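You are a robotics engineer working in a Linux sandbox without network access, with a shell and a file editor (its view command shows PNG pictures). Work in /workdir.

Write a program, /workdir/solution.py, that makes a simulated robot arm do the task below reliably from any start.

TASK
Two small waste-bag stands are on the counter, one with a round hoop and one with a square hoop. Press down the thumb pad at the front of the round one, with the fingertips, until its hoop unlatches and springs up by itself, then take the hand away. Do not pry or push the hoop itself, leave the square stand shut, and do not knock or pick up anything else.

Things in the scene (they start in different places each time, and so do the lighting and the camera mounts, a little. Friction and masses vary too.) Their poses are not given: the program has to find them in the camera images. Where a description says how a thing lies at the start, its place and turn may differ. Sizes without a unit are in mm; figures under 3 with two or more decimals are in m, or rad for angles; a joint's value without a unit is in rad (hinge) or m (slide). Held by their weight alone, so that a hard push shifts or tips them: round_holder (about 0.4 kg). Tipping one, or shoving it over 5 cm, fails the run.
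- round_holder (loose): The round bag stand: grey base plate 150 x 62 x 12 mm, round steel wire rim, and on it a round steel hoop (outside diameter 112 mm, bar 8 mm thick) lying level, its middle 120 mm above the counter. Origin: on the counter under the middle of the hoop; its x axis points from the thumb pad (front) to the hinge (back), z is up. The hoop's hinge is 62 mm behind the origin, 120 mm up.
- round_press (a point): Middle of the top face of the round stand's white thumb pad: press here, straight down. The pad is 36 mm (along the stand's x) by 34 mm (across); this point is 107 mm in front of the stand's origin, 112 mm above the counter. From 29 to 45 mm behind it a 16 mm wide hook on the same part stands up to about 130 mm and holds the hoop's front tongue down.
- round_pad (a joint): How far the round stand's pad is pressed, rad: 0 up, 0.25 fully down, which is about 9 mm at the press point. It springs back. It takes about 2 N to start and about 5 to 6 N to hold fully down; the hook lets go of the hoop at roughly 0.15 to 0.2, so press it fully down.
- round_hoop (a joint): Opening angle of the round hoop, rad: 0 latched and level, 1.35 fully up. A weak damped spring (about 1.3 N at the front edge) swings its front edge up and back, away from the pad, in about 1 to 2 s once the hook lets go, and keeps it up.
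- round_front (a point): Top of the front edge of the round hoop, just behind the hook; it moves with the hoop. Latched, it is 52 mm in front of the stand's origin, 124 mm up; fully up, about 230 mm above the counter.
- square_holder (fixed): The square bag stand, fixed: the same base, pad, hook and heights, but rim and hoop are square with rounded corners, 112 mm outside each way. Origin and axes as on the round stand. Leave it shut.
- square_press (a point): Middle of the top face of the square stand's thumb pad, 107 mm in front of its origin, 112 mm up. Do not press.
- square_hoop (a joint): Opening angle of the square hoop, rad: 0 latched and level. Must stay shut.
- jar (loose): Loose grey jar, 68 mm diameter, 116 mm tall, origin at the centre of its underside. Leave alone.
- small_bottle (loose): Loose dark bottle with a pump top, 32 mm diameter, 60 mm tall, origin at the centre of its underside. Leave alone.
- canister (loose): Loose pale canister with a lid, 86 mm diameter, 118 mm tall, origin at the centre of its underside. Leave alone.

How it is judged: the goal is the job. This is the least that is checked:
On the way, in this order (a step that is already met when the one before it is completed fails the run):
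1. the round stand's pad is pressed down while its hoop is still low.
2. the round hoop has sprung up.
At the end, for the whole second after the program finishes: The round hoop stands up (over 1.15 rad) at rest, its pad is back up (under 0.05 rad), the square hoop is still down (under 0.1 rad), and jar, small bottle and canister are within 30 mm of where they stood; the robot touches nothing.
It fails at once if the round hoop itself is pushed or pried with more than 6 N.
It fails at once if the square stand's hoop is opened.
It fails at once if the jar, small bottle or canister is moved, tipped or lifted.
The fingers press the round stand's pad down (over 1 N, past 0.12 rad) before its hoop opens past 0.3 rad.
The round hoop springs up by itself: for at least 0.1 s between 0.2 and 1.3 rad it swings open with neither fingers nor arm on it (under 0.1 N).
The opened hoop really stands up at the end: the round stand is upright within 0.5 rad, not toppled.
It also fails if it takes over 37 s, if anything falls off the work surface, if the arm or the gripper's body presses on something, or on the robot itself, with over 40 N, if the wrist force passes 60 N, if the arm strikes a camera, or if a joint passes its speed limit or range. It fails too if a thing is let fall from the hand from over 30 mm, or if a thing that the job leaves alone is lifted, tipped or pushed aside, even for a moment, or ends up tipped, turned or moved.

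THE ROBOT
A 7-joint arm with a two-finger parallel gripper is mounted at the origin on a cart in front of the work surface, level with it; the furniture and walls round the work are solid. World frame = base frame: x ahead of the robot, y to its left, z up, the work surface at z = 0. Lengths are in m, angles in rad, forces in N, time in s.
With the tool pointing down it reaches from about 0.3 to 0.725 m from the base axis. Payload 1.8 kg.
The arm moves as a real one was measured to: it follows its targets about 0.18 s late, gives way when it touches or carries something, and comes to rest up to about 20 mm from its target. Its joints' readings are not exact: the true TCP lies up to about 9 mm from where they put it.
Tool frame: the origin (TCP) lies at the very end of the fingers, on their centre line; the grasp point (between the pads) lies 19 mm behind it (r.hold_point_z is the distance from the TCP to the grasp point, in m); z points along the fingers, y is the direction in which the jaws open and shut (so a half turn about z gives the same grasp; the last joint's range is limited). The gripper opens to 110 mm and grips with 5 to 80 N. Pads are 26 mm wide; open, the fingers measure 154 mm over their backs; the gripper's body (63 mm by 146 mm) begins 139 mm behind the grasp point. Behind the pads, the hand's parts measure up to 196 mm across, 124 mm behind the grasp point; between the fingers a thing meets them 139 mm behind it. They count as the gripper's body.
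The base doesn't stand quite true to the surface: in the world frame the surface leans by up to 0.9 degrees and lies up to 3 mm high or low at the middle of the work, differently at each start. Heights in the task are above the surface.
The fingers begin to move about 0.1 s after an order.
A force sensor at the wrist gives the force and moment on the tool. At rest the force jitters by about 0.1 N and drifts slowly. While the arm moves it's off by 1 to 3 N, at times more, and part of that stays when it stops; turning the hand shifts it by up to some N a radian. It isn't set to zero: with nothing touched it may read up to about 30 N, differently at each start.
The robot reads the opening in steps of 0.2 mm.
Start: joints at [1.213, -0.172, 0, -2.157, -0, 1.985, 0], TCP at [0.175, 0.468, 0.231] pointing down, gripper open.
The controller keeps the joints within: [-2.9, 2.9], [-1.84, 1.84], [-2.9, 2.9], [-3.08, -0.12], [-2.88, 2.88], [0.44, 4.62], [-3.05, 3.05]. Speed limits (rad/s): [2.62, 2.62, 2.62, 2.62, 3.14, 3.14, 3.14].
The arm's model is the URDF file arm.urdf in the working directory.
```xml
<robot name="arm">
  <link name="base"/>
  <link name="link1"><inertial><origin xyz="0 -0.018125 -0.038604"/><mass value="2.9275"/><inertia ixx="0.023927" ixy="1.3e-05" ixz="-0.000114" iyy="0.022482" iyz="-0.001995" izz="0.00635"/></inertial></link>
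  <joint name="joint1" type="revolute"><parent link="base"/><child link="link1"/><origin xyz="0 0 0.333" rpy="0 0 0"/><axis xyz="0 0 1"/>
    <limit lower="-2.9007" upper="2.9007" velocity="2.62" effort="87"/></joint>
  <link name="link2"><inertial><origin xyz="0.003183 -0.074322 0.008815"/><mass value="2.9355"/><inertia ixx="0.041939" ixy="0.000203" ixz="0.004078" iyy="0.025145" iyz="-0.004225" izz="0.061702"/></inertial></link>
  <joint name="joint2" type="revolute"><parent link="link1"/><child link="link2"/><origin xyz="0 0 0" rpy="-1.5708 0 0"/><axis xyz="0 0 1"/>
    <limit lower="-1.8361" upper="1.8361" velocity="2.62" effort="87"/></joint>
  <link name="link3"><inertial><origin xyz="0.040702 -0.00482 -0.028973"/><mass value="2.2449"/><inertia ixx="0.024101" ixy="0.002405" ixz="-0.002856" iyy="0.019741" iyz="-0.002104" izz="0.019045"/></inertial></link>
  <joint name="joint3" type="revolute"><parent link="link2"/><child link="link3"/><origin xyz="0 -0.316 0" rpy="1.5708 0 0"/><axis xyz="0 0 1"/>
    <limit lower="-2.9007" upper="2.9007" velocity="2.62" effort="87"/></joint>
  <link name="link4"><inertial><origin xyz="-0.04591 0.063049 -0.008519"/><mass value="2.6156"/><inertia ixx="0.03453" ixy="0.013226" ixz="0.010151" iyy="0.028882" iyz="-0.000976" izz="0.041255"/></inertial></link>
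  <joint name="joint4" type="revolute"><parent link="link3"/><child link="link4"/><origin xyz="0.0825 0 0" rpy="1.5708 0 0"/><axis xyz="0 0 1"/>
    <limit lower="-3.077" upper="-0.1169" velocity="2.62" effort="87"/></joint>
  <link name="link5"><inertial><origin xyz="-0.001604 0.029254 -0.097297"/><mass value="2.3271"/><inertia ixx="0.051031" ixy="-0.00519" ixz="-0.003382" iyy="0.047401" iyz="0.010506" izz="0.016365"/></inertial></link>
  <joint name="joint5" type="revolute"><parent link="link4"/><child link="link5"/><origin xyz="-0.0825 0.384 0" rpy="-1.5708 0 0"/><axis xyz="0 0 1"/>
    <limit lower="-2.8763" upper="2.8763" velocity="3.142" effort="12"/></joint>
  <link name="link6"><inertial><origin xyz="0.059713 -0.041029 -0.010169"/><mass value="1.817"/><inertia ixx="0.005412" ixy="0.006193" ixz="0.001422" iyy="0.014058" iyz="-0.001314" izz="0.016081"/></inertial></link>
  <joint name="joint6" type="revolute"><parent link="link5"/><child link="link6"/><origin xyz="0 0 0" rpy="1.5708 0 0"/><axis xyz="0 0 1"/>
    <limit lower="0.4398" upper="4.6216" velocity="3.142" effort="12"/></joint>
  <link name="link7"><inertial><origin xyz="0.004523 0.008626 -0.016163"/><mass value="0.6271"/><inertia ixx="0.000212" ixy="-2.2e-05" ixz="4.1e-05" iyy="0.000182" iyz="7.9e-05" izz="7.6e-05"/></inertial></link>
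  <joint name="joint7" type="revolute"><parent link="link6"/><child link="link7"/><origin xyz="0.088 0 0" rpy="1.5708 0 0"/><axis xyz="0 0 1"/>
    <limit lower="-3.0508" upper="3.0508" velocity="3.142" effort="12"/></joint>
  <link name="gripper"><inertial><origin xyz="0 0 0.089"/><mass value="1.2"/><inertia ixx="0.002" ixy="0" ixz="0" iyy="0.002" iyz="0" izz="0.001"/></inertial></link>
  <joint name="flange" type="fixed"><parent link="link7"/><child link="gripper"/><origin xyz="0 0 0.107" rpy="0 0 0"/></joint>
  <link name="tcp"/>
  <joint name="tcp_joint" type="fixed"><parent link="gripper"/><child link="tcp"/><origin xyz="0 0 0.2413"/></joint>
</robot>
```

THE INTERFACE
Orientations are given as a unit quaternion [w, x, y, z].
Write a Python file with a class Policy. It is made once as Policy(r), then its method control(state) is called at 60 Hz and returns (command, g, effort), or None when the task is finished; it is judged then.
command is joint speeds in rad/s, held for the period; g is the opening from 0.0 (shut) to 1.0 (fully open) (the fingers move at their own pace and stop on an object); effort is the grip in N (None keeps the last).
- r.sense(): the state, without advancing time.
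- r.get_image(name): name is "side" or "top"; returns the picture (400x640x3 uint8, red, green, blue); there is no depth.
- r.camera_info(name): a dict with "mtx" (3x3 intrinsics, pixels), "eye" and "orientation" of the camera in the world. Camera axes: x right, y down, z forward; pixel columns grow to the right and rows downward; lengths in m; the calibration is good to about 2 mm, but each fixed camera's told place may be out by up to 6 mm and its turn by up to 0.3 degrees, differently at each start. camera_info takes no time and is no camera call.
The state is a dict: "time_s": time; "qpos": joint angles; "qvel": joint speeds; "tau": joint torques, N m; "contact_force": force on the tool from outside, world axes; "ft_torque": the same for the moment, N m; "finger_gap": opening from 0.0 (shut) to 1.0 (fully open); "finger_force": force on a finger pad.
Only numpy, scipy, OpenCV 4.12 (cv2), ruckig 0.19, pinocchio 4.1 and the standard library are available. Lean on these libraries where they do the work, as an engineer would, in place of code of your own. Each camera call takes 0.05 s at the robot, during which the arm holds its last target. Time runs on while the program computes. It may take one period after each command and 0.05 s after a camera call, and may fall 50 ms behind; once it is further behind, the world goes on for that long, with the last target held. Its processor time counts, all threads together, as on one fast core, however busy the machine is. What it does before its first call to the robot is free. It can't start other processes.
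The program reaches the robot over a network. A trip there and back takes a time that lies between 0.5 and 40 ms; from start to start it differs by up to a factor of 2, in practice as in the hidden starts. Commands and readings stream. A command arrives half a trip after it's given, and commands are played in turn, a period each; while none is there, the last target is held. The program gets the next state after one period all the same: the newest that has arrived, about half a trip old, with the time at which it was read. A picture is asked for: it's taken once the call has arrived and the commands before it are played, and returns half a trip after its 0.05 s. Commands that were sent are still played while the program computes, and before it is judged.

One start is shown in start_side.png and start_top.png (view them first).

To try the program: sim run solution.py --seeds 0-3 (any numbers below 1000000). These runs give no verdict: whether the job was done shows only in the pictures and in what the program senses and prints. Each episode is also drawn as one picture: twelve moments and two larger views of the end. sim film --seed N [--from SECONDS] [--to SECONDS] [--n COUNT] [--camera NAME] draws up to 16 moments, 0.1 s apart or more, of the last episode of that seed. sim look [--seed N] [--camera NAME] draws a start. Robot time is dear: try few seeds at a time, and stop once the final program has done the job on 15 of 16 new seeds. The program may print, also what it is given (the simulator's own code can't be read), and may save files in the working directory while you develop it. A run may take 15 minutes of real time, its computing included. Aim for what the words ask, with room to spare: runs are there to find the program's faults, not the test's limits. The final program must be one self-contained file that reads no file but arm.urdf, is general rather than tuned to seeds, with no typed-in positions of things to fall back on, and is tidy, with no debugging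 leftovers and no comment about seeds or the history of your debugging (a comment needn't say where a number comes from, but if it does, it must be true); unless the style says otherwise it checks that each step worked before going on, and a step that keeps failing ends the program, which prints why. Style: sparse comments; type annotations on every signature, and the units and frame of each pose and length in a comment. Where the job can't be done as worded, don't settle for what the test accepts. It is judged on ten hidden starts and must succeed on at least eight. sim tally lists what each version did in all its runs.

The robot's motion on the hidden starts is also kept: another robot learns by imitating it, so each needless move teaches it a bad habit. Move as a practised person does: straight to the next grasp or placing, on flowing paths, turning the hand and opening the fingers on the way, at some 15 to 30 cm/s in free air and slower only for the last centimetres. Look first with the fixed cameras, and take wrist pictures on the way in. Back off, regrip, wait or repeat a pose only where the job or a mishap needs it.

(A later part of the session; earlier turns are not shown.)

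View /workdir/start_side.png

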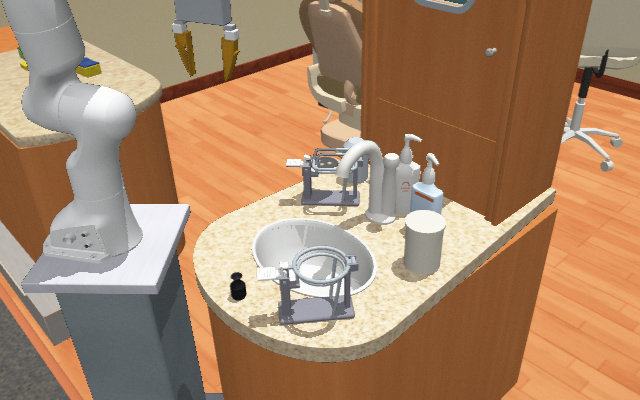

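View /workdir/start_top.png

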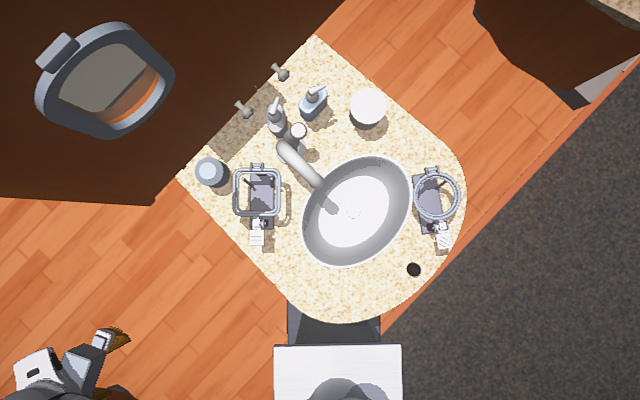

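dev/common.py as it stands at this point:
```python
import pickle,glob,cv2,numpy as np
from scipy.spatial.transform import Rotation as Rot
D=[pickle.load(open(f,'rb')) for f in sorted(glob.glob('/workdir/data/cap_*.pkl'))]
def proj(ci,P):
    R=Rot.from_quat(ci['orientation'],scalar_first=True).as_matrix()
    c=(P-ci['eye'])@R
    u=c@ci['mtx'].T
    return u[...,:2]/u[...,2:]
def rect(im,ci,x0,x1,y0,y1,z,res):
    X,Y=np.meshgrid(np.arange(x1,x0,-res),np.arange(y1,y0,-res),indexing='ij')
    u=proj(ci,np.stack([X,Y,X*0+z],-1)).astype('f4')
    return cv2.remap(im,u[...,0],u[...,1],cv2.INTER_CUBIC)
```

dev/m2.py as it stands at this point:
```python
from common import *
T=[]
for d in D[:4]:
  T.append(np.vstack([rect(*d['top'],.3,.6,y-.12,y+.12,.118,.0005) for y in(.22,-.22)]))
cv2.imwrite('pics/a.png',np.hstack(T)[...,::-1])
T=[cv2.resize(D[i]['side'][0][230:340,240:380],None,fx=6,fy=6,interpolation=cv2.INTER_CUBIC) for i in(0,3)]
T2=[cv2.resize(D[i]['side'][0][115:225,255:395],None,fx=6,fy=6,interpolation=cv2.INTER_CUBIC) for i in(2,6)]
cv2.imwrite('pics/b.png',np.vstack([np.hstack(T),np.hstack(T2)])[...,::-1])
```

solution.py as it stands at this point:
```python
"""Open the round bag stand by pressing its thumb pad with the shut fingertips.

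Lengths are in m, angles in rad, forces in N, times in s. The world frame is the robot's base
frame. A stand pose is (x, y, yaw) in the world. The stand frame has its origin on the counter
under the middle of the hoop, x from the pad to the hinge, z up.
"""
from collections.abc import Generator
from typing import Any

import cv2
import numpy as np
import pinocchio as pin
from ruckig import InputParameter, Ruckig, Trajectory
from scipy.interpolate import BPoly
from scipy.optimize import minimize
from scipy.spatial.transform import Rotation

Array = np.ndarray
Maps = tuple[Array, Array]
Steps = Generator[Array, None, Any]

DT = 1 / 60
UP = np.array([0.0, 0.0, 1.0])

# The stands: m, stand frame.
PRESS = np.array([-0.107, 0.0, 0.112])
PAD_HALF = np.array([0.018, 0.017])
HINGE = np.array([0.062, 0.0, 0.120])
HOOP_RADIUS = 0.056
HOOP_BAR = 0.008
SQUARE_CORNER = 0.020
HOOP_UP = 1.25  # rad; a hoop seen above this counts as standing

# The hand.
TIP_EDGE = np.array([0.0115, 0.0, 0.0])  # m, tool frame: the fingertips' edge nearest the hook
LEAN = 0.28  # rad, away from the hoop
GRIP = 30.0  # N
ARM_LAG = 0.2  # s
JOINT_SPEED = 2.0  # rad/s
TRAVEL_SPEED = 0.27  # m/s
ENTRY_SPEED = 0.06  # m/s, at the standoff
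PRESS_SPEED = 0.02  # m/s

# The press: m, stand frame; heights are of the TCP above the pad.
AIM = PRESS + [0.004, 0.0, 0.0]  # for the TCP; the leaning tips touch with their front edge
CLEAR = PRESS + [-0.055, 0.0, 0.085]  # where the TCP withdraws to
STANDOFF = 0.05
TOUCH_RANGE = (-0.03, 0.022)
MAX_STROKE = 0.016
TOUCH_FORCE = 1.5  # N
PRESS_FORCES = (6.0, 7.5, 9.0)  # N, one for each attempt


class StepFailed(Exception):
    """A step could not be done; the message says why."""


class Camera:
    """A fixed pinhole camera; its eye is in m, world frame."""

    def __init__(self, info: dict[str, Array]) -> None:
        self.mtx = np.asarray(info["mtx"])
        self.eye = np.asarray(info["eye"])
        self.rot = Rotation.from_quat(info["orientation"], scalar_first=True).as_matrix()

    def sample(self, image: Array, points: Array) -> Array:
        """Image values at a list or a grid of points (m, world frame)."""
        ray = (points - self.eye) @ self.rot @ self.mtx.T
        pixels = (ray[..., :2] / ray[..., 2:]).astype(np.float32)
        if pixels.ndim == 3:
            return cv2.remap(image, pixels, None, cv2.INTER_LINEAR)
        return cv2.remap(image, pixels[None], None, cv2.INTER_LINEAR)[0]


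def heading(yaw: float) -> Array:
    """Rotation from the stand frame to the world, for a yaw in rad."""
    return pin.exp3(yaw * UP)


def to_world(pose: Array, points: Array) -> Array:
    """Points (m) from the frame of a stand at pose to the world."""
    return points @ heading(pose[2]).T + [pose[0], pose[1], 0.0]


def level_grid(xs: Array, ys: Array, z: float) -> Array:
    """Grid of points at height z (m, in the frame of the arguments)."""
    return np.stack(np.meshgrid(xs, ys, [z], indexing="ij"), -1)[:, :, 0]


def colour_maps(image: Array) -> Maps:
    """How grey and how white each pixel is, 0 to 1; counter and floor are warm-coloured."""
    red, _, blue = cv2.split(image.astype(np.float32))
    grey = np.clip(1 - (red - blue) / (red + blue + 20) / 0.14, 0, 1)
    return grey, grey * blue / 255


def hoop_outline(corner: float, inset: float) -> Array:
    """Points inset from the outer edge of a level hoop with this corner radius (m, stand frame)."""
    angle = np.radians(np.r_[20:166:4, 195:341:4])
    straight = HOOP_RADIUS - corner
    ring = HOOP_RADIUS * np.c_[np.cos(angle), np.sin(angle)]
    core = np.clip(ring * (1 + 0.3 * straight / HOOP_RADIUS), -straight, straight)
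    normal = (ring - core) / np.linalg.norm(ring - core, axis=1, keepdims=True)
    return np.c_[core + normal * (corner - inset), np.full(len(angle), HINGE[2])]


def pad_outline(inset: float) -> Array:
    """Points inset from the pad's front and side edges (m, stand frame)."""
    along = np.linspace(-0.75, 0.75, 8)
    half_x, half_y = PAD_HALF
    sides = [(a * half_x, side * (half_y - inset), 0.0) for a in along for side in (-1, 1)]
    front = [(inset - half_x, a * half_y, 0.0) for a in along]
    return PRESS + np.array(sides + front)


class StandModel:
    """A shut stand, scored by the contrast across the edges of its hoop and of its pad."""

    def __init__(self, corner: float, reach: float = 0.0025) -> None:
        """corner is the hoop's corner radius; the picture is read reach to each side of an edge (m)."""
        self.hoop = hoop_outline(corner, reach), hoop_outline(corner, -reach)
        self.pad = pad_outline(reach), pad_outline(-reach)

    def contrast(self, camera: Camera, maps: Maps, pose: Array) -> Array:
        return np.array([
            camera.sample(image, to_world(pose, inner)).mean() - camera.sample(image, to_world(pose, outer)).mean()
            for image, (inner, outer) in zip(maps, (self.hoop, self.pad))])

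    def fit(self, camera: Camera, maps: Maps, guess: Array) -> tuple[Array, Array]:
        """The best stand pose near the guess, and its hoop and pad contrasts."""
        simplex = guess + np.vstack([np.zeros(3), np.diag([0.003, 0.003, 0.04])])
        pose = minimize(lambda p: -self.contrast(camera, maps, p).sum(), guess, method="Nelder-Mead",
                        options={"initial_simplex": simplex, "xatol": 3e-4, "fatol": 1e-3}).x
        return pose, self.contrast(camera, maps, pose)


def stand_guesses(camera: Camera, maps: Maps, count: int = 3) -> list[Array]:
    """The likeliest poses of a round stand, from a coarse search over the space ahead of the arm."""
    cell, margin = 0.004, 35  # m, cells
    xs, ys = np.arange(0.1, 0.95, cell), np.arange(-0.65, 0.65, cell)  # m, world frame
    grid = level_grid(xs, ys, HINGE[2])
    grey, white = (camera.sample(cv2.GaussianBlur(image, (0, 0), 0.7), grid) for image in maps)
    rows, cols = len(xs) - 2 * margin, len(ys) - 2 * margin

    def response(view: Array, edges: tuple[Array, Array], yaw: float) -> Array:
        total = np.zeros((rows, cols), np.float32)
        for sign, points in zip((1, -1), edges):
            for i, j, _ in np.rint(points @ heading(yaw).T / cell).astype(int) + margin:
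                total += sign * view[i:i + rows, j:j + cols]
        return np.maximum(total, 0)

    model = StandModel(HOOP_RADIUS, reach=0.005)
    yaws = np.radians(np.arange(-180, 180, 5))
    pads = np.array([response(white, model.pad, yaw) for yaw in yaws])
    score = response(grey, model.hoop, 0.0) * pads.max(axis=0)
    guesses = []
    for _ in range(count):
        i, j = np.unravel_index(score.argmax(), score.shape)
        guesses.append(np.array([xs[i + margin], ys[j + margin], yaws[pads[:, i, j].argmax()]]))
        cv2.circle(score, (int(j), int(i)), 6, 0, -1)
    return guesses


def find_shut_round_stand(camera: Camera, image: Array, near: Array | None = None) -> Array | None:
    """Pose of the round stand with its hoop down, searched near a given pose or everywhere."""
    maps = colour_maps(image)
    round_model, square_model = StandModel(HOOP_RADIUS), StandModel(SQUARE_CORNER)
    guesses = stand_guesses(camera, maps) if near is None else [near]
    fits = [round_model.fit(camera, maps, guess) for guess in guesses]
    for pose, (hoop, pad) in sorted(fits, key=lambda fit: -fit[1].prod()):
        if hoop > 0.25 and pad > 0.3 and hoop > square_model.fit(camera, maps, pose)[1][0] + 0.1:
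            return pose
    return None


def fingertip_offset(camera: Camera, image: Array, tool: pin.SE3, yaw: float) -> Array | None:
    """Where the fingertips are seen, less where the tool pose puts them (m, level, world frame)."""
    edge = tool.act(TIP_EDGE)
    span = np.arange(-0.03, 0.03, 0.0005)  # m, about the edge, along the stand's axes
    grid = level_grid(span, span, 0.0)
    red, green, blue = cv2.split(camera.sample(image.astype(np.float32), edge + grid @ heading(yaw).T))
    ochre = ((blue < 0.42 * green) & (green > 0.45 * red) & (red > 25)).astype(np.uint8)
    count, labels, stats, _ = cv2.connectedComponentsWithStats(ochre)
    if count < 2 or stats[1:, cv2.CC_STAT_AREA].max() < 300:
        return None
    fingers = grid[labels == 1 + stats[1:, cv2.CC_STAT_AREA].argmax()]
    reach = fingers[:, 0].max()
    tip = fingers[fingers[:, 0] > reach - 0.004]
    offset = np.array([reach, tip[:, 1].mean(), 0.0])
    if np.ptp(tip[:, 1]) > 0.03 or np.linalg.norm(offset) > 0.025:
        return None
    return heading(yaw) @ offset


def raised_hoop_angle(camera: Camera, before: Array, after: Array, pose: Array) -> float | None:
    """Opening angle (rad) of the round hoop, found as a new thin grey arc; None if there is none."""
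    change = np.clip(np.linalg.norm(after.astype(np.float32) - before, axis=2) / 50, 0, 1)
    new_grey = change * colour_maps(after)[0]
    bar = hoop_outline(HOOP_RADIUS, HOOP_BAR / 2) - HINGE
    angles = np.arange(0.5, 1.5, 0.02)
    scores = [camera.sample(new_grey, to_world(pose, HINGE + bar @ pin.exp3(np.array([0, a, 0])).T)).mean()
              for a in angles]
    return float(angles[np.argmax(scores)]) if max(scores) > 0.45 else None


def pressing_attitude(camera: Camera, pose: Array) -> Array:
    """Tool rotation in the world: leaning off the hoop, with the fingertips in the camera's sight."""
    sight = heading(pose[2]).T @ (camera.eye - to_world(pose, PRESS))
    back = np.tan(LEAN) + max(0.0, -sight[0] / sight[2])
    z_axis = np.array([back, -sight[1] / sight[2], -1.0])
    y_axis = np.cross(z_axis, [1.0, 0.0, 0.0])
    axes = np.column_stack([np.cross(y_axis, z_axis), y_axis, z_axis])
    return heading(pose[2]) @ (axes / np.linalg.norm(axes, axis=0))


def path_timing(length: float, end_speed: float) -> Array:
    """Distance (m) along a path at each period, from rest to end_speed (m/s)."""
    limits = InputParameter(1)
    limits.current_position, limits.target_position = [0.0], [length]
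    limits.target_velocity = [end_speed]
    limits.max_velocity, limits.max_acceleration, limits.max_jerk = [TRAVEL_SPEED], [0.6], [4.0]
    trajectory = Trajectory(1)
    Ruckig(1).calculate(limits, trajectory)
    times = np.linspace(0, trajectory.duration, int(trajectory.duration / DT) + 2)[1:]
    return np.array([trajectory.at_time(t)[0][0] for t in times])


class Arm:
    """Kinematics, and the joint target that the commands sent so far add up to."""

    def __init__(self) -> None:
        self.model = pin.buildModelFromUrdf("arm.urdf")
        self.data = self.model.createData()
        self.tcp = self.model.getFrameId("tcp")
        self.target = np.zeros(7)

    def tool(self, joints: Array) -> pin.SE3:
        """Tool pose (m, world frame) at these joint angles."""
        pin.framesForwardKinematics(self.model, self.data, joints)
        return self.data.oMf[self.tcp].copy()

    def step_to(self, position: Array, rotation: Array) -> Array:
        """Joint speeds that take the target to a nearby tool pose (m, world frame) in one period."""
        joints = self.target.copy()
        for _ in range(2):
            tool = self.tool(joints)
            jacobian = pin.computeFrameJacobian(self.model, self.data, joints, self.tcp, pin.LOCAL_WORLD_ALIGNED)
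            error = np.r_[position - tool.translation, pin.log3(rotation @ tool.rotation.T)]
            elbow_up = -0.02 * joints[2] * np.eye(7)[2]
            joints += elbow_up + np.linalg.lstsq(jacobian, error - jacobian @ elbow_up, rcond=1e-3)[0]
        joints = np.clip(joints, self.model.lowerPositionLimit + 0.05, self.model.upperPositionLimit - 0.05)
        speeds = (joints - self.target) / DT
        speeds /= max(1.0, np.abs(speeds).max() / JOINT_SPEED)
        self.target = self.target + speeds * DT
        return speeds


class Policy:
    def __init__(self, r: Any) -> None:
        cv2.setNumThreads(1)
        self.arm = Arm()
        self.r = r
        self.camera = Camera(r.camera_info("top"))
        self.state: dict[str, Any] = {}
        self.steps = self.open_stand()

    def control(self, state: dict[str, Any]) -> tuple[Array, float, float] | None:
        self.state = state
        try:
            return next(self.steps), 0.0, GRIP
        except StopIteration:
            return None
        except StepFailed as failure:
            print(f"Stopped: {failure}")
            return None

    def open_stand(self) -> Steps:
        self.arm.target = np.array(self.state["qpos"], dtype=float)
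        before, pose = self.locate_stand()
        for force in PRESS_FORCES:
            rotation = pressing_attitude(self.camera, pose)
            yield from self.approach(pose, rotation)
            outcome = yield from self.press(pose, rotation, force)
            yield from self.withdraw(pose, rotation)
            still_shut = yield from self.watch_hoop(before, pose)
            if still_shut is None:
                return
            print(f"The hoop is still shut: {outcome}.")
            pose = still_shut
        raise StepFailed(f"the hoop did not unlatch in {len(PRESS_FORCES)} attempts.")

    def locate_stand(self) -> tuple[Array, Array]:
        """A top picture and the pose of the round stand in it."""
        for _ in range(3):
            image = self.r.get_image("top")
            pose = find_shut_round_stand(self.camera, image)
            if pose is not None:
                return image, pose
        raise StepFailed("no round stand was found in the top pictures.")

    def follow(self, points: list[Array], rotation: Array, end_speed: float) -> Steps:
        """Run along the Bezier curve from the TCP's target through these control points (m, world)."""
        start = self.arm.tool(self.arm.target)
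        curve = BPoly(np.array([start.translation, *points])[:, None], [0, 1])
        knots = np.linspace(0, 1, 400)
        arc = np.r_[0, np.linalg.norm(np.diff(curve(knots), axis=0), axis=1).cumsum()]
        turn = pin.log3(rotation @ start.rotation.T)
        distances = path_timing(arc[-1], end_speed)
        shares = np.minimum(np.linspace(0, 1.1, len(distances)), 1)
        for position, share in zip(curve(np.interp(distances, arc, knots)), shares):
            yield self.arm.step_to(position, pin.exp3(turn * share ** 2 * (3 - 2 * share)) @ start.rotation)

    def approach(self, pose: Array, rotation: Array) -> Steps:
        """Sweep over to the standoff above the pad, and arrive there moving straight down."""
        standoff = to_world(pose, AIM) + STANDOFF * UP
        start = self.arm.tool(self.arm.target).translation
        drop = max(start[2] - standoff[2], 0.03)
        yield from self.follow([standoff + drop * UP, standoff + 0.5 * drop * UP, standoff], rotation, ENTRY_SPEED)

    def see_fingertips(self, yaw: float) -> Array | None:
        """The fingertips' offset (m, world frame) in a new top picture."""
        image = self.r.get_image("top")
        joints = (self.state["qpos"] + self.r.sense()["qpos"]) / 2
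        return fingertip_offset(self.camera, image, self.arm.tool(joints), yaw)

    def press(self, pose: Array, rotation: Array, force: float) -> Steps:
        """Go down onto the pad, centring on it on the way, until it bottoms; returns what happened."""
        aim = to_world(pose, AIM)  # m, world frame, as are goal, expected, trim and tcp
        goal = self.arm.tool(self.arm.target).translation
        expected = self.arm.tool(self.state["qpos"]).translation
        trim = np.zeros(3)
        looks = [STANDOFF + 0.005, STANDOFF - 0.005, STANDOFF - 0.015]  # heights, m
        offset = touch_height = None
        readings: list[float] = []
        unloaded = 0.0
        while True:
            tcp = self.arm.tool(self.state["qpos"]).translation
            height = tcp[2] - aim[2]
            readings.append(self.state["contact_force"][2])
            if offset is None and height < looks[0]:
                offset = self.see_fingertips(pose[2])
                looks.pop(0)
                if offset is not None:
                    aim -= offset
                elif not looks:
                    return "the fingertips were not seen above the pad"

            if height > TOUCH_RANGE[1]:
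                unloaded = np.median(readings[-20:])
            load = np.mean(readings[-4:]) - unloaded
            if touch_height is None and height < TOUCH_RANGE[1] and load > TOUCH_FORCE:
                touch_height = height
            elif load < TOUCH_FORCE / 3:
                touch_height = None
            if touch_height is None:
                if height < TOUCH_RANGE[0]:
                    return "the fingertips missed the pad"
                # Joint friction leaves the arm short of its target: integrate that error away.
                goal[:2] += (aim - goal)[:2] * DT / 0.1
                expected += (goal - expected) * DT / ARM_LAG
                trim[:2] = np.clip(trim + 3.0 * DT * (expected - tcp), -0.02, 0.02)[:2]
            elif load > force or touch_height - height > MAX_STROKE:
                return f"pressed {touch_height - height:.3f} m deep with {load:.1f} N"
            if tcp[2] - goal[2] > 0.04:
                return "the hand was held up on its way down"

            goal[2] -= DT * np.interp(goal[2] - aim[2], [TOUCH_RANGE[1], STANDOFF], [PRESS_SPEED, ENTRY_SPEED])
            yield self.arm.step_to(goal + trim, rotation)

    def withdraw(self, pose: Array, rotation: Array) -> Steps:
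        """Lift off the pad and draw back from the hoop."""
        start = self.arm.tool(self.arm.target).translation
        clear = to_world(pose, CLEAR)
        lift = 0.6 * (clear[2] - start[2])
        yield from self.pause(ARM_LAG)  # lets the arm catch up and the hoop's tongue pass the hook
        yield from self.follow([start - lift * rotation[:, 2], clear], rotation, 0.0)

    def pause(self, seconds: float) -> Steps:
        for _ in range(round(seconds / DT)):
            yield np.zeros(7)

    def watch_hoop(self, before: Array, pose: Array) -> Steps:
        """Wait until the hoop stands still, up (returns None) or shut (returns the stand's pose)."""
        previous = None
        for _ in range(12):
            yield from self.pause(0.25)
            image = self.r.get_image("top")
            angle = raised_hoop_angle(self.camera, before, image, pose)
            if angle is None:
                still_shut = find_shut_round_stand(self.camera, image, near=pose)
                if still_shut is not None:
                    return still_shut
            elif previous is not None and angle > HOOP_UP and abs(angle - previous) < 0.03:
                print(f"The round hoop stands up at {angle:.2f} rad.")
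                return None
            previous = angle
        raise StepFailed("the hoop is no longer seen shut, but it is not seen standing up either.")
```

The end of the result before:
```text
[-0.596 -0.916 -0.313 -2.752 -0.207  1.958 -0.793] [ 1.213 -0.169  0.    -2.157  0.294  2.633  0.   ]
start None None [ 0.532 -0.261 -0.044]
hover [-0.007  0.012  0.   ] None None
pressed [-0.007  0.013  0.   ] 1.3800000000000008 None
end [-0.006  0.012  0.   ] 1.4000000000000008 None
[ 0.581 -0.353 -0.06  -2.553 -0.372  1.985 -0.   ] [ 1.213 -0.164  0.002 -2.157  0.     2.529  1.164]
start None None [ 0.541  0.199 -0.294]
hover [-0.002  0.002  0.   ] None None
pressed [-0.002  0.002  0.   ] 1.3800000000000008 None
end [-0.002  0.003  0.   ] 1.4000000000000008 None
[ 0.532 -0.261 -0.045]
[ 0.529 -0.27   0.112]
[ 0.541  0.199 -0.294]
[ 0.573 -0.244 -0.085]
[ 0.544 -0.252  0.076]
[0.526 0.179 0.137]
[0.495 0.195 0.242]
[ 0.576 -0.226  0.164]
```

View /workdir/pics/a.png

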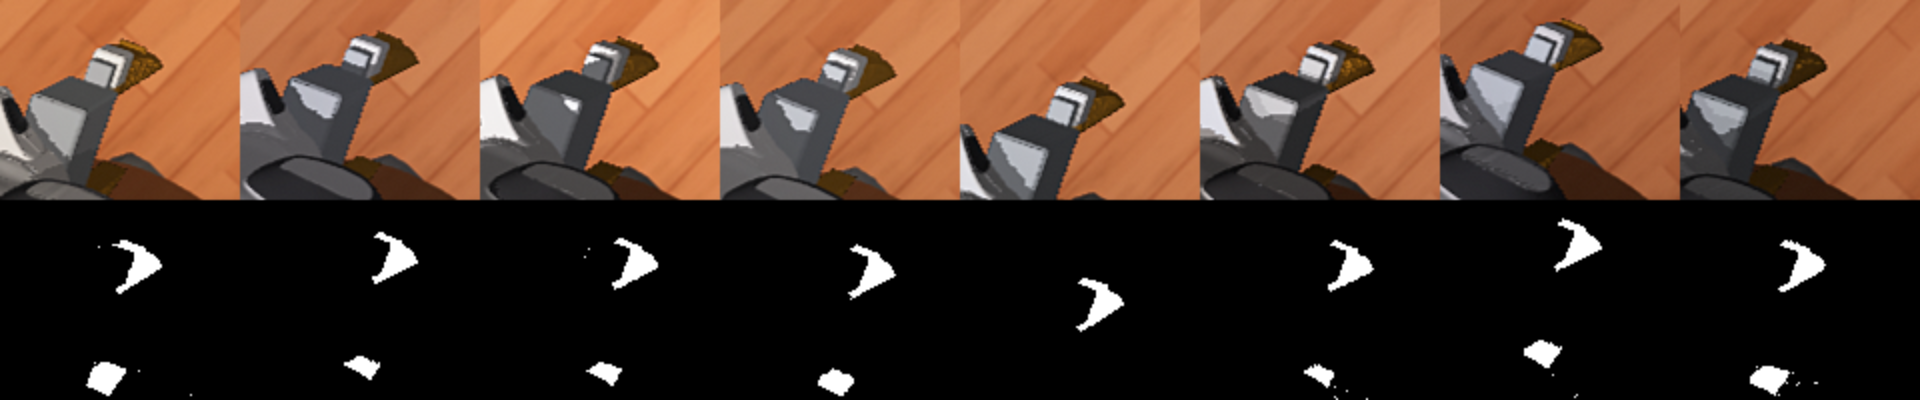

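```bash
cd /workdir; sed -i 's/AIM = PRESS + \[0.004/AIM = PRESS + [0.002/' solution.py
cat > dev/wrap.txt <<'E'

import pickle, time
_P=Policy
class _R:
    def __init__(s,r,pics): s.r=r; s.pics=pics
    def __getattr__(s,n): return getattr(s.r,n)
    def get_image(s,n):
        im=s.r.get_image(n); s.pics.append((s.r.sense(),im)); return im
class Policy(_P):
    def __init__(s,r):
        s.pics=[]; s.log=[]; s.extra={}; s.r0=r
        super().__init__(_R(r,s.pics))
    def see_fingertips(s,yaw):
        o=super().see_fingertips(yaw); print('offset',None if o is None else (o*1e3).round(1),'t',round(s.state['time_s'],2)); return o
    def press(s,pose,rot,f):
        s.pose=pose; print('pose',pose.round(3))
        o=yield from super().press(pose,rot,f); print(o,round(s.state['time_s'],2))
        s.extra={n:(s.r0.get_image(n),s.r0.camera_info(n)) for n in('top','side')}
        return o
    def control(s,st):
        c=super().control(st); a=s.arm
        s.log.append(np.r_[st['time_s'],st['qpos'],a.target,a.tool(st['qpos']).translation,a.tool(a.target).translation,st['contact_force']])
        if c is None:
            print('key %.4f'%s.pose[1])
            pickle.dump((np.array(s.log),s.pics,s.pose,s.extra),open('/workdir/data/run_%.4f.pkl'%s.pose[1],'wb'))
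        return c
E
cat > dev/t4.py <<'E'
from common import *
import sys; sys.path.insert(0,'/workdir')
from solution import *
np.set_printoptions(suppress=True,linewidth=200,precision=3)
rows=[]
for f in sorted(glob.glob('data/run_*.pkl')):
  L,pics,pose,ex=pickle.load(open(f,'rb'))
  P=to_world(pose,PRESS); H=heading(pose[2]); print(f,L[:,1:8].min(0),L[:,1:8].max(0))
  if len(sys.argv)>1:
    for k in range(3,len(L)-3,6):
      l=L[k]; v=np.linalg.norm(L[k+3,15:18]-L[k-3,15:18])/(L[k+3,0]-L[k-3,0])
      if l[15+2]-P[2]<.09 or k%18==3: print('%.2f v=%.3f'%(l[0],v),((l[15:18]-P)@H*1e3).round(1),((l[18:21]-l[15:18])@H*1e3).round(1),((l[21:24]-L[0,21:24])@H).round(1))
  row=[]
  for im,n in[(pics[0][1],'top'),(pics[1][1],'top'),(ex['top'][0],'top'),(ex['side'][0],'side'),(pics[-1][1],'top')]:
      u0=proj(ex[n][1],to_world(pose,np.array([-.04,0,.12]))).astype(int)-60
      row.append(cv2.resize(im[u0[1]:u0[1]+120,u0[0]:u0[0]+120,::-1],None,fx=3,fy=3,interpolation=cv2.INTER_CUBIC))
  rows.append(np.hstack(row))
cv2.imwrite('pics/a.png',np.vstack(rows))
E
cat solution.py dev/wrap.txt > dev/logged.py; sim run dev/logged.py --seeds 0-2; python3 dev/t4.py v
```

View /workdir/pics/a.png

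```text
seed 0: ran (9.52 s, 0.09 s of it while the program computed)
  peaks (forces smoothed over 0.04 s; joint_speed as a share of its limit): {'wrist_N': 7.68, 'joint_speed': 0.27}
  printed:
    pose [ 0.573 -0.244 -0.084]
    offset [-2.1  4.9  0. ] t 3.67
    pressed 0.010 m deep with 6.1 N 6.19
    The round hoop stands up at 1.38 rad.
    key -0.2438
seed 1: ran (9.6 s, 0.08 s of it while the program computed)
  peaks (forces smoothed over 0.04 s; joint_speed as a share of its limit): {'wrist_N': 8.74, 'joint_speed': 0.3}
  printed:
    pose [ 0.532 -0.26  -0.044]
    offset [-8.4 13.1  0. ] t 3.7
    pressed 0.010 m deep with 6.6 N 6.21
    The round hoop stands up at 1.34 rad.
    key -0.2604
seed 2: ran (8.02 s, 0.09 s of it while the program computed)
  peaks (forces smoothed over 0.04 s; joint_speed as a share of its limit): {'wrist_N': 7.84, 'joint_speed': 0.28}
  printed:
    pose [ 0.541  0.199 -0.294]
    offset [-2.3  0.9  0. ] t 2.23
    pressed 0.010 m deep with 6.1 N 4.64
    The round hoop stands up at 1.40 rad.
    key 0.1987
seed 0 drawn, picture: /workdir/pics/film_13_0.png
seed 1 drawn, picture: /workdir/pics/film_13_1.png
seed 2 drawn, picture: /workdir/pics/film_13_2.png
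3 run
data/run_-0.2438.pkl [-0.432 -0.862 -0.358 -2.78  -0.455  1.985 -0.288] [ 1.213 -0.168  0.    -2.157  0.     2.807  0.169]
0.20 v=0.000 [-349.   676.   117.7] [ 0.1 -0.2  0. ] [-0.1  0.  -0.1]
0.50 v=0.023 [-348.7  675.4  117.1] [ 11.6 -22.4   0.6] [-0.5  0.4  0.3]
0.80 v=0.216 [-330.7  647.7  112.5] [ 27.2 -59.3   5.1] [-1.3  1.5 -1.4]
1.10 v=0.284 [-289.3  578.4  115.2] [ 23.1 -61.7   1.8] [ 0.6  0.1 -0.5]
1.40 v=0.270 [-252.3  504.7  115.7] [ 23.3 -59.8   0.4] [ 0.2  2.2 -0.8]
1.70 v=0.274 [-215.5  432.2  114. ] [ 23.7 -59.1   0.6] [ 0.6  0.1 -0.2]
2.00 v=0.279 [-181.   356.7  112.8] [ 26.5 -55.3  -0.2] [ 1.2 -0.5  0.3]
2.30 v=0.267 [-146.3  283.2  111.2] [ 29.1 -53.5  -1.7] [0.9 1.1 1.5]
2.60 v=0.258 [-111.3  212.8  109.2] [ 31.3 -54.7  -4.5] [ 0.6 -2.4 -0.1]
2.90 v=0.250 [-78.5 145.6 101.6] [ 35.5 -59.   -4.7] [ 1.9 -1.9  0.9]
3.20 v=0.280 [-42.6  75.4  94.3] [ 34.6 -56.  -14.1] [ 0.9 -2.1  0.4]
3.40 v=0.226 [-20.3  29.5  83.6] [ 22.  -29.  -24.1] [ 0.9 -3.1  1.8]
3.50 v=0.183 [-11.9  13.4  74.2] [ 13.9 -13.4 -22.2] [ 2.8 -1.7 -0.2]
3.60 v=0.140 [-7.2  3.6 62.1] [  9.4  -3.5 -16. ] [ 1.2 -2.5 -1.2]
3.76 v=0.082 [-4.5 -0.2 46.4] [ 8.4 -0.8 -5.4] [ 1.9 -1.8  0.3]
3.86 v=0.041 [-2.9  0.6 41.2] [ 8.5 -3.  -4.7] [ 1.7 -1.3 -0. ]
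3.96 v=0.029 [-1.2  1.  38.5] [ 8.  -4.5 -5.8] [ 1.1 -0.7  0.2]
4.06 v=0.032 [ 0.4  0.  36.2] [ 7.3 -4.6 -6.8] [ 1.5 -1.2  1.1]
4.16 v=0.037 [ 1.5 -1.6 33.2] [ 7.  -3.8 -6.7] [ 1.7 -2.3  0.3]
4.26 v=0.037 [ 2.3 -3.  29.9] [ 6.7 -2.7 -5.8] [ 1.9 -2.   0.9]
4.36 v=0.033 [ 3.  -4.1 26.6] [ 6.5 -1.8 -4.7] [ 1.2 -1.6 -0.5]
4.46 v=0.028 [ 3.6 -4.7 23.6] [ 6.1 -1.2 -3.8] [ 1.9 -1.1 -0.2]
4.56 v=0.022 [ 4.2 -4.9 21.2] [ 5.6 -0.8 -3.4] [ 1.7 -0.8  0. ]
4.66 v=0.019 [ 4.8 -5.1 19.3] [ 4.9 -0.6 -3.5] [ 1.5 -1.7  0.2]
4.76 v=0.017 [ 5.4 -5.1 17.6] [ 4.2 -0.4 -3.7] [ 1.3 -1.7  0.4]
4.86 v=0.017 [ 5.9 -5.2 16. ] [ 3.3 -0.1 -4.1] [ 1.7 -1.7  0.3]
4.96 v=0.019 [ 6.2 -5.4 14.3] [ 2.5  0.2 -4.4] [ 1.5 -1.3  0.5]
5.06 v=0.020 [ 6.1 -5.4 12.3] [ 2.   0.4 -4.5] [ 1.6 -1.8  0.1]
5.16 v=0.022 [ 5.8 -5.2 10.2] [ 2.   0.4 -4.4] [ 0.8 -2.  -0.4]
5.26 v=0.017 [ 5.3 -5.1  8.2] [ 2.2  0.4 -4.3] [ 1.6 -1.9  0.8]
5.36 v=0.008 [ 5.5 -5.2  7. ] [ 1.7  0.6 -5.2] [ 0.9 -1.   2.1]
5.46 v=0.009 [ 5.3 -5.2  6.2] [ 2.   0.6 -6.4] [ 0.6 -1.3  2.4]
5.56 v=0.012 [ 5.  -5.1  5.3] [ 2.2  0.5 -7.4] [ 0.8 -1.1  3. ]
5.66 v=0.015 [ 4.7 -5.1  4. ] [ 2.5  0.5 -8.1] [ 0.5 -0.8  3.1]
5.76 v=0.017 [ 4.4 -5.1  2.4] [ 2.8  0.5 -8.5] [ 0.3 -1.3  3.6]
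5.86 v=0.016 [ 4.1 -5.   0.8] [ 3.1  0.4 -8.9] [-0.1 -0.9  3.9]
5.96 v=0.014 [ 3.9 -5.  -0.7] [ 3.3  0.4 -9.4] [-0.2 -0.7  4.5]
6.06 v=0.012 [ 3.7 -5.  -2.1] [  3.5   0.4 -10. ] [-0.7 -0.4  4.9]
6.16 v=0.008 [ 4.  -5.2 -3.1] [  3.2   0.6 -11.1] [-1.3 -0.5  5.8]
6.39 v=0.004 [ 5.6 -5.9 -3.3] [  1.6   1.4 -11.2] [-1.2 -0.5  7.1]
6.49 v=0.001 [ 5.7 -6.  -3.3] [  1.5   1.4 -11.2] [-1.5 -0.5  7.2]
6.59 v=0.000 [ 5.8 -6.  -3.3] [  1.3   1.5 -10.9] [-1.4 -0.5  7.2]
6.69 v=0.000 [ 5.8 -6.  -3.3] [ 0.3  2.2 -7.5] [-1.3 -0.5  7.3]
6.79 v=0.000 [ 5.8 -6.  -3.3] [-2.7  3.7  1.1] [-1.4 -0.6  7.2]
6.89 v=0.010 [ 5.9 -6.  -3. ] [-8.5  5.8 14.7] [-1.1 -1.   5.8]
6.99 v=0.044 [ 6.7 -6.1 -0.7] [-18.4   7.7  30.3] [ 0.  -1.4  3.5]
7.09 v=0.098 [ 6.3 -6.1  6.3] [-29.8   8.6  42. ] [ 2.3 -1.   1.2]
7.19 v=0.160 [ 0.3 -6.1 17.7] [-36.1   8.2  46.8] [ 1.8 -1.3  0.4]
7.29 v=0.209 [-9.2 -5.5 33.9] [-36.6   6.7  41.7] [ 1.2 -2.  -0.8]
7.39 v=0.215 [-19.9  -4.4  52.9] [-32.3   4.8  29.4] [ 1.1 -0.5  3.1]
7.49 v=0.175 [-30.6  -3.7  69.6] [-24.1   3.8  15.1] [ 0.9 -0.7  2.7]
7.59 v=0.110 [-39.7  -3.2  80.9] [-15.3   3.2   4.1] [ 1.  -1.3  1. ]
7.69 v=0.048 [-45.5  -2.5  85.8] [-9.5  2.5 -0.8] [ 0.3 -1.   1.4]
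7.79 v=0.025 [-48.3  -1.6  86.1] [-6.7  1.6 -1.1] [ 1.3 -0.8  0.7]
7.95 v=0.016 [-50.4  -0.7  83.6] [-4.6  0.7  1.4] [ 1.5 -1.2  0.3]
8.05 v=0.002 [-50.7  -0.5  83.1] [-4.3  0.5  1.9] [ 1.6 -1.2  0.2]
data/run_-0.2604.pkl [-0.523 -0.967 -0.414 -2.831 -0.505  1.955 -0.446] [ 1.213 -0.169  0.    -2.157  0.     2.812  0.15 ]
0.20 v=0.000 [-282.   712.   117.7] [ 0.1 -0.2  0. ] [-0.  -0.  -0.1]
0.50 v=0.021 [-281.9  711.4  117.2] [  9.5 -23.6   0.5] [-0.4  1.   0.7]
0.80 v=0.207 [-267.9  684.1  112.4] [ 22.4 -63.8   5.2] [-0.9  0.5 -0.1]
1.10 v=0.280 [-233.3  613.3  115. ] [ 17.9 -68.1   2. ] [-1.9  0.2 -0.1]
1.40 v=0.273 [-202.9  537.2  115.3] [ 17.4 -67.2   0.8] [ 0.9  0.9 -0.7]
1.70 v=0.274 [-173.5  460.6  114.1] [ 17.9 -65.7   0.6] [-2.1 -1.  -0.7]
2.00 v=0.277 [-143.6  383.9  112.8] [ 18.1 -64.2  -0.2] [-0.9  0.6 -0.8]
2.30 v=0.274 [-119.3  303.5  111.1] [ 23.7 -58.8  -1.6] [0.4 0.7 0.5]
2.60 v=0.258 [-91.4 229.5 108.9] [ 25.7 -59.8  -4. ] [-2.3  1.5  1. ]
2.90 v=0.249 [-64.5 158.4 103.1] [ 28.6 -63.5  -5.7] [-2.6  0.9  0.1]
3.20 v=0.270 [-36.7  87.7  94.7] [ 29.3 -64.2 -13.2] [ 0.1  0.5 -1.9]
3.40 v=0.242 [-18.2  38.   85.7] [ 19.8 -37.  -24.6] [-0.8 -1.4  0.4]
3.50 v=0.193 [-11.1  19.3  77.1] [ 13.1 -19.3 -24.1] [-2.2 -0.9 -0. ]
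3.60 v=0.150 [-6.6  7.5 65.6] [  8.7  -7.6 -18.5] [-1.1 -1.2 -1.6]
3.70 v=0.088 [-5.   2.4 53.9] [  9.2  -3.9 -12.1] [-1.9 -0.8 -2. ]
3.88 v=0.043 [-2.1  1.1 42.3] [12.1 -9.4 -5. ] [-1.8  0.4 -1.1]
3.98 v=0.038 [-0.1  1.1 39.3] [ 13.1 -12.9  -5.9] [-2.4  1.1 -0.9]
4.08 v=0.050 [ 2.5 -1.2 36.6] [ 12.6 -13.3  -6.7] [-1.9  1.1 -0.1]
4.17 v=0.057 [ 4.6 -5.1 33.4] [ 11.9 -11.2  -6.5] [-1.6  0.2  0.3]
4.28 v=0.052 [ 6.6 -9.  29.9] [11.  -8.4 -5.5] [-1.   0.3  0. ]
4.38 v=0.043 [  8.4 -11.6  26.3] [10.  -5.9 -4.1] [-1.4  0.   0.7]
4.47 v=0.034 [  9.9 -13.1  23.1] [ 8.8 -4.3 -2.9] [-1.6 -0.   0.1]
4.58 v=0.026 [ 11.  -13.6  20.4] [ 7.7 -3.4 -2.2] [-1.   0.2  0.4]
4.67 v=0.020 [ 11.7 -13.5  18.2] [ 6.8 -3.1 -2. ] [-1.5 -0.2 -0.3]
4.78 v=0.016 [ 12.3 -13.5  16.5] [ 5.8 -2.8 -2.3] [-1.5  0.2  0.2]
4.88 v=0.014 [ 12.8 -13.6  15.1] [ 4.8 -2.4 -2.9] [-1.3  0.3  0.4]
4.97 v=0.015 [ 13.2 -13.9  13.8] [ 3.8 -1.8 -3.6] [-1.7 -0.1  0.5]
5.08 v=0.015 [ 13.5 -14.2  12.3] [ 2.8 -1.  -4.1] [-1.9  0.4  0.1]
5.17 v=0.017 [ 13.7 -14.5  10.7] [ 1.8 -0.2 -4.5] [-1.6  0.1  0.5]
5.28 v=0.018 [ 13.6 -14.5   8.9] [ 1.1  0.3 -4.7] [-1.3  0.2  0.2]
5.38 v=0.009 [ 13.6 -14.5   7.6] [ 0.4  0.8 -5.4] [-2.3  0.4  1.6]
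5.47 v=0.008 [ 13.3 -14.5   6.8] [ 0.8  0.8 -6.6] [-2.   0.2  2.2]
5.58 v=0.009 [ 13.  -14.4   6.1] [ 1.   0.7 -7.9] [-1.7  0.3  2.4]
5.67 v=0.013 [ 12.8 -14.4   5. ] [ 1.3  0.7 -8.8] [-2.3  0.5  2.6]
5.78 v=0.016 [ 12.5 -14.4   3.6] [ 1.6  0.7 -9.4] [-2.8  0.6  3.2]
5.88 v=0.016 [ 12.1 -14.4   2.1] [ 1.9  0.7 -9.9] [-3.1  0.5  3.6]
5.97 v=0.015 [ 11.9 -14.4   0.5] [  2.2   0.7 -10.3] [-4.2  0.7  4.1]
6.08 v=0.013 [ 11.7 -14.4  -0.8] [  2.4   0.7 -11. ] [-3.6  0.7  5.4]
6.17 v=0.004 [ 11.5 -14.4  -2. ] [  2.5   0.7 -11.8] [-4.8  1.4  6.1]
6.42 v=0.002 [ 12.2 -15.   -2.1] [  1.9   1.3 -12. ] [-5.2  2.   7.9]
6.53 v=0.001 [ 12.2 -15.   -2.2] [  1.8   1.3 -12. ] [-5.3  1.7  7.9]
6.62 v=0.000 [ 12.2 -15.   -2.2] [  1.7   1.4 -11.6] [-5.3  2.   7.8]
6.72 v=0.000 [ 12.2 -15.   -2.1] [ 0.7  2.1 -8.3] [-5.3  1.8  7.9]
6.83 v=0.001 [ 12.2 -15.   -2.1] [-2.2  3.9  0.3] [-5.4  1.7  7.7]
6.92 v=0.008 [ 12.3 -15.   -2. ] [-8.1  6.5 13.8] [-5.4  1.3  6.2]
7.03 v=0.038 [ 12.9 -15.1  -0. ] [-18.2   9.7  29.6] [-3.6  0.4  3.5]
7.12 v=0.090 [ 12.6 -14.9   6.3] [-30.9  12.   41.7] [-0.9  1.1  1.3]
7.22 v=0.154 [  6.7 -13.7  16.7] [-38.7  12.4  47.1] [-1.5 -1.2 -2.8]
7.33 v=0.207 [ -3.3 -11.1  32. ] [-40.2  10.6  43.1] [-2.  -1.3 -0.2]
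7.42 v=0.221 [-14.8  -8.2  50.5] [-36.3   8.1  31.2] [-1.2  0.3  0.3]
7.53 v=0.190 [-27.2  -6.4  67.5] [-27.3   6.4  17.1] [-2.7 -0.5  0.5]
7.62 v=0.128 [-38.1  -5.3  79.4] [-16.9   5.3   5.6] [-3.5 -0.1  0.7]
7.72 v=0.062 [-45.4  -4.2  85.2] [-9.6  4.2 -0.2] [-2.   0.   1.3]
7.83 v=0.026 [-48.8  -3.   86.3] [-6.2  3.  -1.3] [-2.5  1.   1.3]
8.00 v=0.017 [-51.   -1.5  83.7] [-4.   1.5  1.3] [-1.6  0.3  0.4]
8.10 v=0.002 [-51.4  -1.3  83.2] [-3.6  1.3  1.8] [-1.5  0.1  0.2]
data/run_0.1987.pkl [ 0.518 -0.529 -0.07  -2.694 -0.221  1.985 -0.   ] [ 1.213 -0.169  0.037 -2.157  0.     2.74   1.052]
0.21 v=0.000 [-321.7  151.7  117.7] [ 0.2 -0.1  0. ] [-0. -0. -0.]
0.51 v=0.027 [-320.7  151.1  117.2] [ 22.4 -10.3   0.5] [-0.3 -0.4  0.1]
0.81 v=0.222 [-288.6  141.6  113.1] [ 55.6 -31.5   3.6] [-0.6  0.7  2.6]
1.11 v=0.286 [-212.5  108.1  113.4] [ 52.5 -32.2   0.3] [ 0.5 -0.3  2.3]
1.41 v=0.264 [-140.8   70.3  110. ] [ 53.4 -28.4  -3.2] [ 1.3 -2.7 -2.3]
1.71 v=0.261 [-70.7  34.4 100.9] [ 52.4 -24.9 -12.6] [ 1.4 -0.3 -1.9]
2.01 v=0.183 [-11.2   1.7  81.5] [ 13.2  -1.6 -27.4] [-1.8 -0.8 -0.5]
2.11 v=0.143 [-2.9 -3.1 68.7] [  5.    3.1 -20.6] [ 1.1 -1.6 -1.4]
2.21 v=0.095 [-1.3 -4.1 56.2] [  3.3   4.8 -13.5] [-0.5  0.4 -1.1]
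2.39 v=0.047 [-2.4 -2.2 42. ] [ 6.8  3.4 -4. ] [-1.1 -0.5 -0.6]
2.49 v=0.022 [-2.5 -1.4 39.1] [ 8.6  2.8 -5.1] [-0.9 -0.5 -0.5]
2.59 v=0.027 [-1.  -0.6 37.4] [ 8.7  2.2 -6.9] [-0.7 -0.2  0.2]
2.69 v=0.035 [ 1.  -0.4 35. ] [ 7.6  2.1 -7.6] [-0.8 -0.9  0.1]
2.79 v=0.039 [ 2.9 -0.6 31.7] [ 6.4  2.3 -6.9] [-0.4 -0.5 -1. ]
2.89 v=0.036 [ 4.2 -0.7 28.1] [ 5.2  2.5 -5.6] [-1.3 -0.3 -0.5]
2.99 v=0.030 [ 5.  -0.6 24.9] [ 4.2  2.6 -4.4] [ 0.  -0.8 -0.2]
3.09 v=0.024 [ 5.4 -0.4 22.2] [ 3.6  2.4 -3.7] [-0.3 -0.4 -0.1]
3.19 v=0.020 [ 5.4 -0.1 20.1] [ 3.2  2.2 -3.5] [-0.4 -0.7  0.1]
3.29 v=0.018 [ 5.3  0.1 18.2] [ 3.1  1.9 -3.6] [ 0.  -0.8 -0.2]
3.39 v=0.019 [ 5.   0.2 16.3] [ 3.1  1.8 -3.8] [-0.2 -0.6  0.4]
3.49 v=0.019 [ 4.8  0.1 14.5] [ 3.2  1.7 -4. ] [-0.6 -0.6  0.2]
3.59 v=0.020 [ 4.6 -0.1 12.5] [ 3.4  1.9 -4. ] [-0.2 -0.7  0.5]
3.69 v=0.020 [ 4.5 -0.3 10.6] [ 3.4  2.  -4.1] [-0.4 -0.9  0.4]
3.79 v=0.018 [ 4.5 -0.4  8.6] [ 3.5  2.2 -4.1] [-0.8 -0.5  0.5]
3.89 v=0.011 [ 4.7 -0.1  7.3] [ 3.3  2.  -4.7] [-1.4 -0.8  2.2]
3.99 v=0.010 [ 4.4 -0.   6.3] [ 3.5  1.9 -5.8] [-1.4 -0.8  2.2]
4.09 v=0.012 [ 4.2 -0.   5.2] [ 3.8  1.9 -6.7] [-1.3 -1.4  2.6]
4.19 v=0.015 [ 3.8 -0.   3.9] [ 4.2  1.9 -7.3] [-2.4 -1.3  3.4]
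4.29 v=0.016 [3.4 0.  2.3] [ 4.5  1.8 -7.8] [-2.3 -1.1  3.4]
4.39 v=0.014 [3.2 0.2 0.8] [ 4.8  1.7 -8.3] [-2.7 -1.5  3.9]
4.49 v=0.012 [ 3.3  0.7 -0.4] [ 4.7  1.2 -9.1] [-3.1 -0.8  4.8]
4.59 v=0.011 [ 3.5  1.2 -1.4] [  4.5   0.7 -10. ] [-3.  -1.1  5.4]
4.84 v=0.007 [ 4.5  2.7 -2.5] [ 3.5 -0.8 -9.7] [-3.2 -1.1  6.3]
4.94 v=0.001 [ 4.6  2.8 -2.5] [ 3.4 -1.  -9.6] [-3.3 -1.7  6.7]
5.04 v=0.000 [ 4.6  2.9 -2.5] [ 3.3 -1.  -9.5] [-3.4 -1.6  6.6]
5.14 v=0.000 [ 4.6  2.8 -2.5] [ 2.5 -1.5 -6.7] [-3.3 -1.6  6.8]
5.24 v=0.000 [ 4.6  2.9 -2.5] [-0.1 -2.6  1.2] [-3.3 -1.6  6.6]
5.34 v=0.006 [ 4.6  2.9 -2.4] [-5.4 -4.2 14.5] [-3.  -1.5  5.8]
5.44 v=0.036 [ 5.   3.5 -0.6] [-14.7  -6.2  30.5] [-2.4 -1.2  3.6]
5.54 v=0.085 [5.1 3.  5.2] [-26.8  -6.1  43.4] [-0.3 -0.3  0.9]
5.64 v=0.143 [ 1.6 -0.  15.4] [-36.1  -2.4  49.2] [ 0.2  0.2 -1.6]
5.74 v=0.203 [-7.5 -1.9 30.3] [-37.6   0.6  45.5] [ 1.8 -1.5 -0.3]
5.84 v=0.223 [-19.8  -0.9  48.6] [-32.2   0.5  33.7] [-0.7 -0.6  1.3]
5.94 v=0.188 [-32.1   1.1  65.6] [-22.6  -1.2  19.1] [-1.2 -1.8  0.2]
6.04 v=0.119 [-41.2   2.6  78.2] [-13.8  -2.6   6.8] [-2.6  0.4  1.7]
6.14 v=0.045 [-45.7   3.   84.8] [-9.3 -3.   0.2] [-1.4 -0.6  0.7]
6.24 v=0.012 [-46.9   2.4  85.9] [-8.1 -2.4 -0.9] [-0.3 -1.   0.4]
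6.42 v=0.015 [-48.1   0.8  83.5] [-6.9 -0.8  1.5] [-0.2 -0.7 -0.4]
6.53 v=0.003 [-48.4   0.4  83. ] [-6.6 -0.4  2. ] [-0.5 -0.8 -0.4]
```

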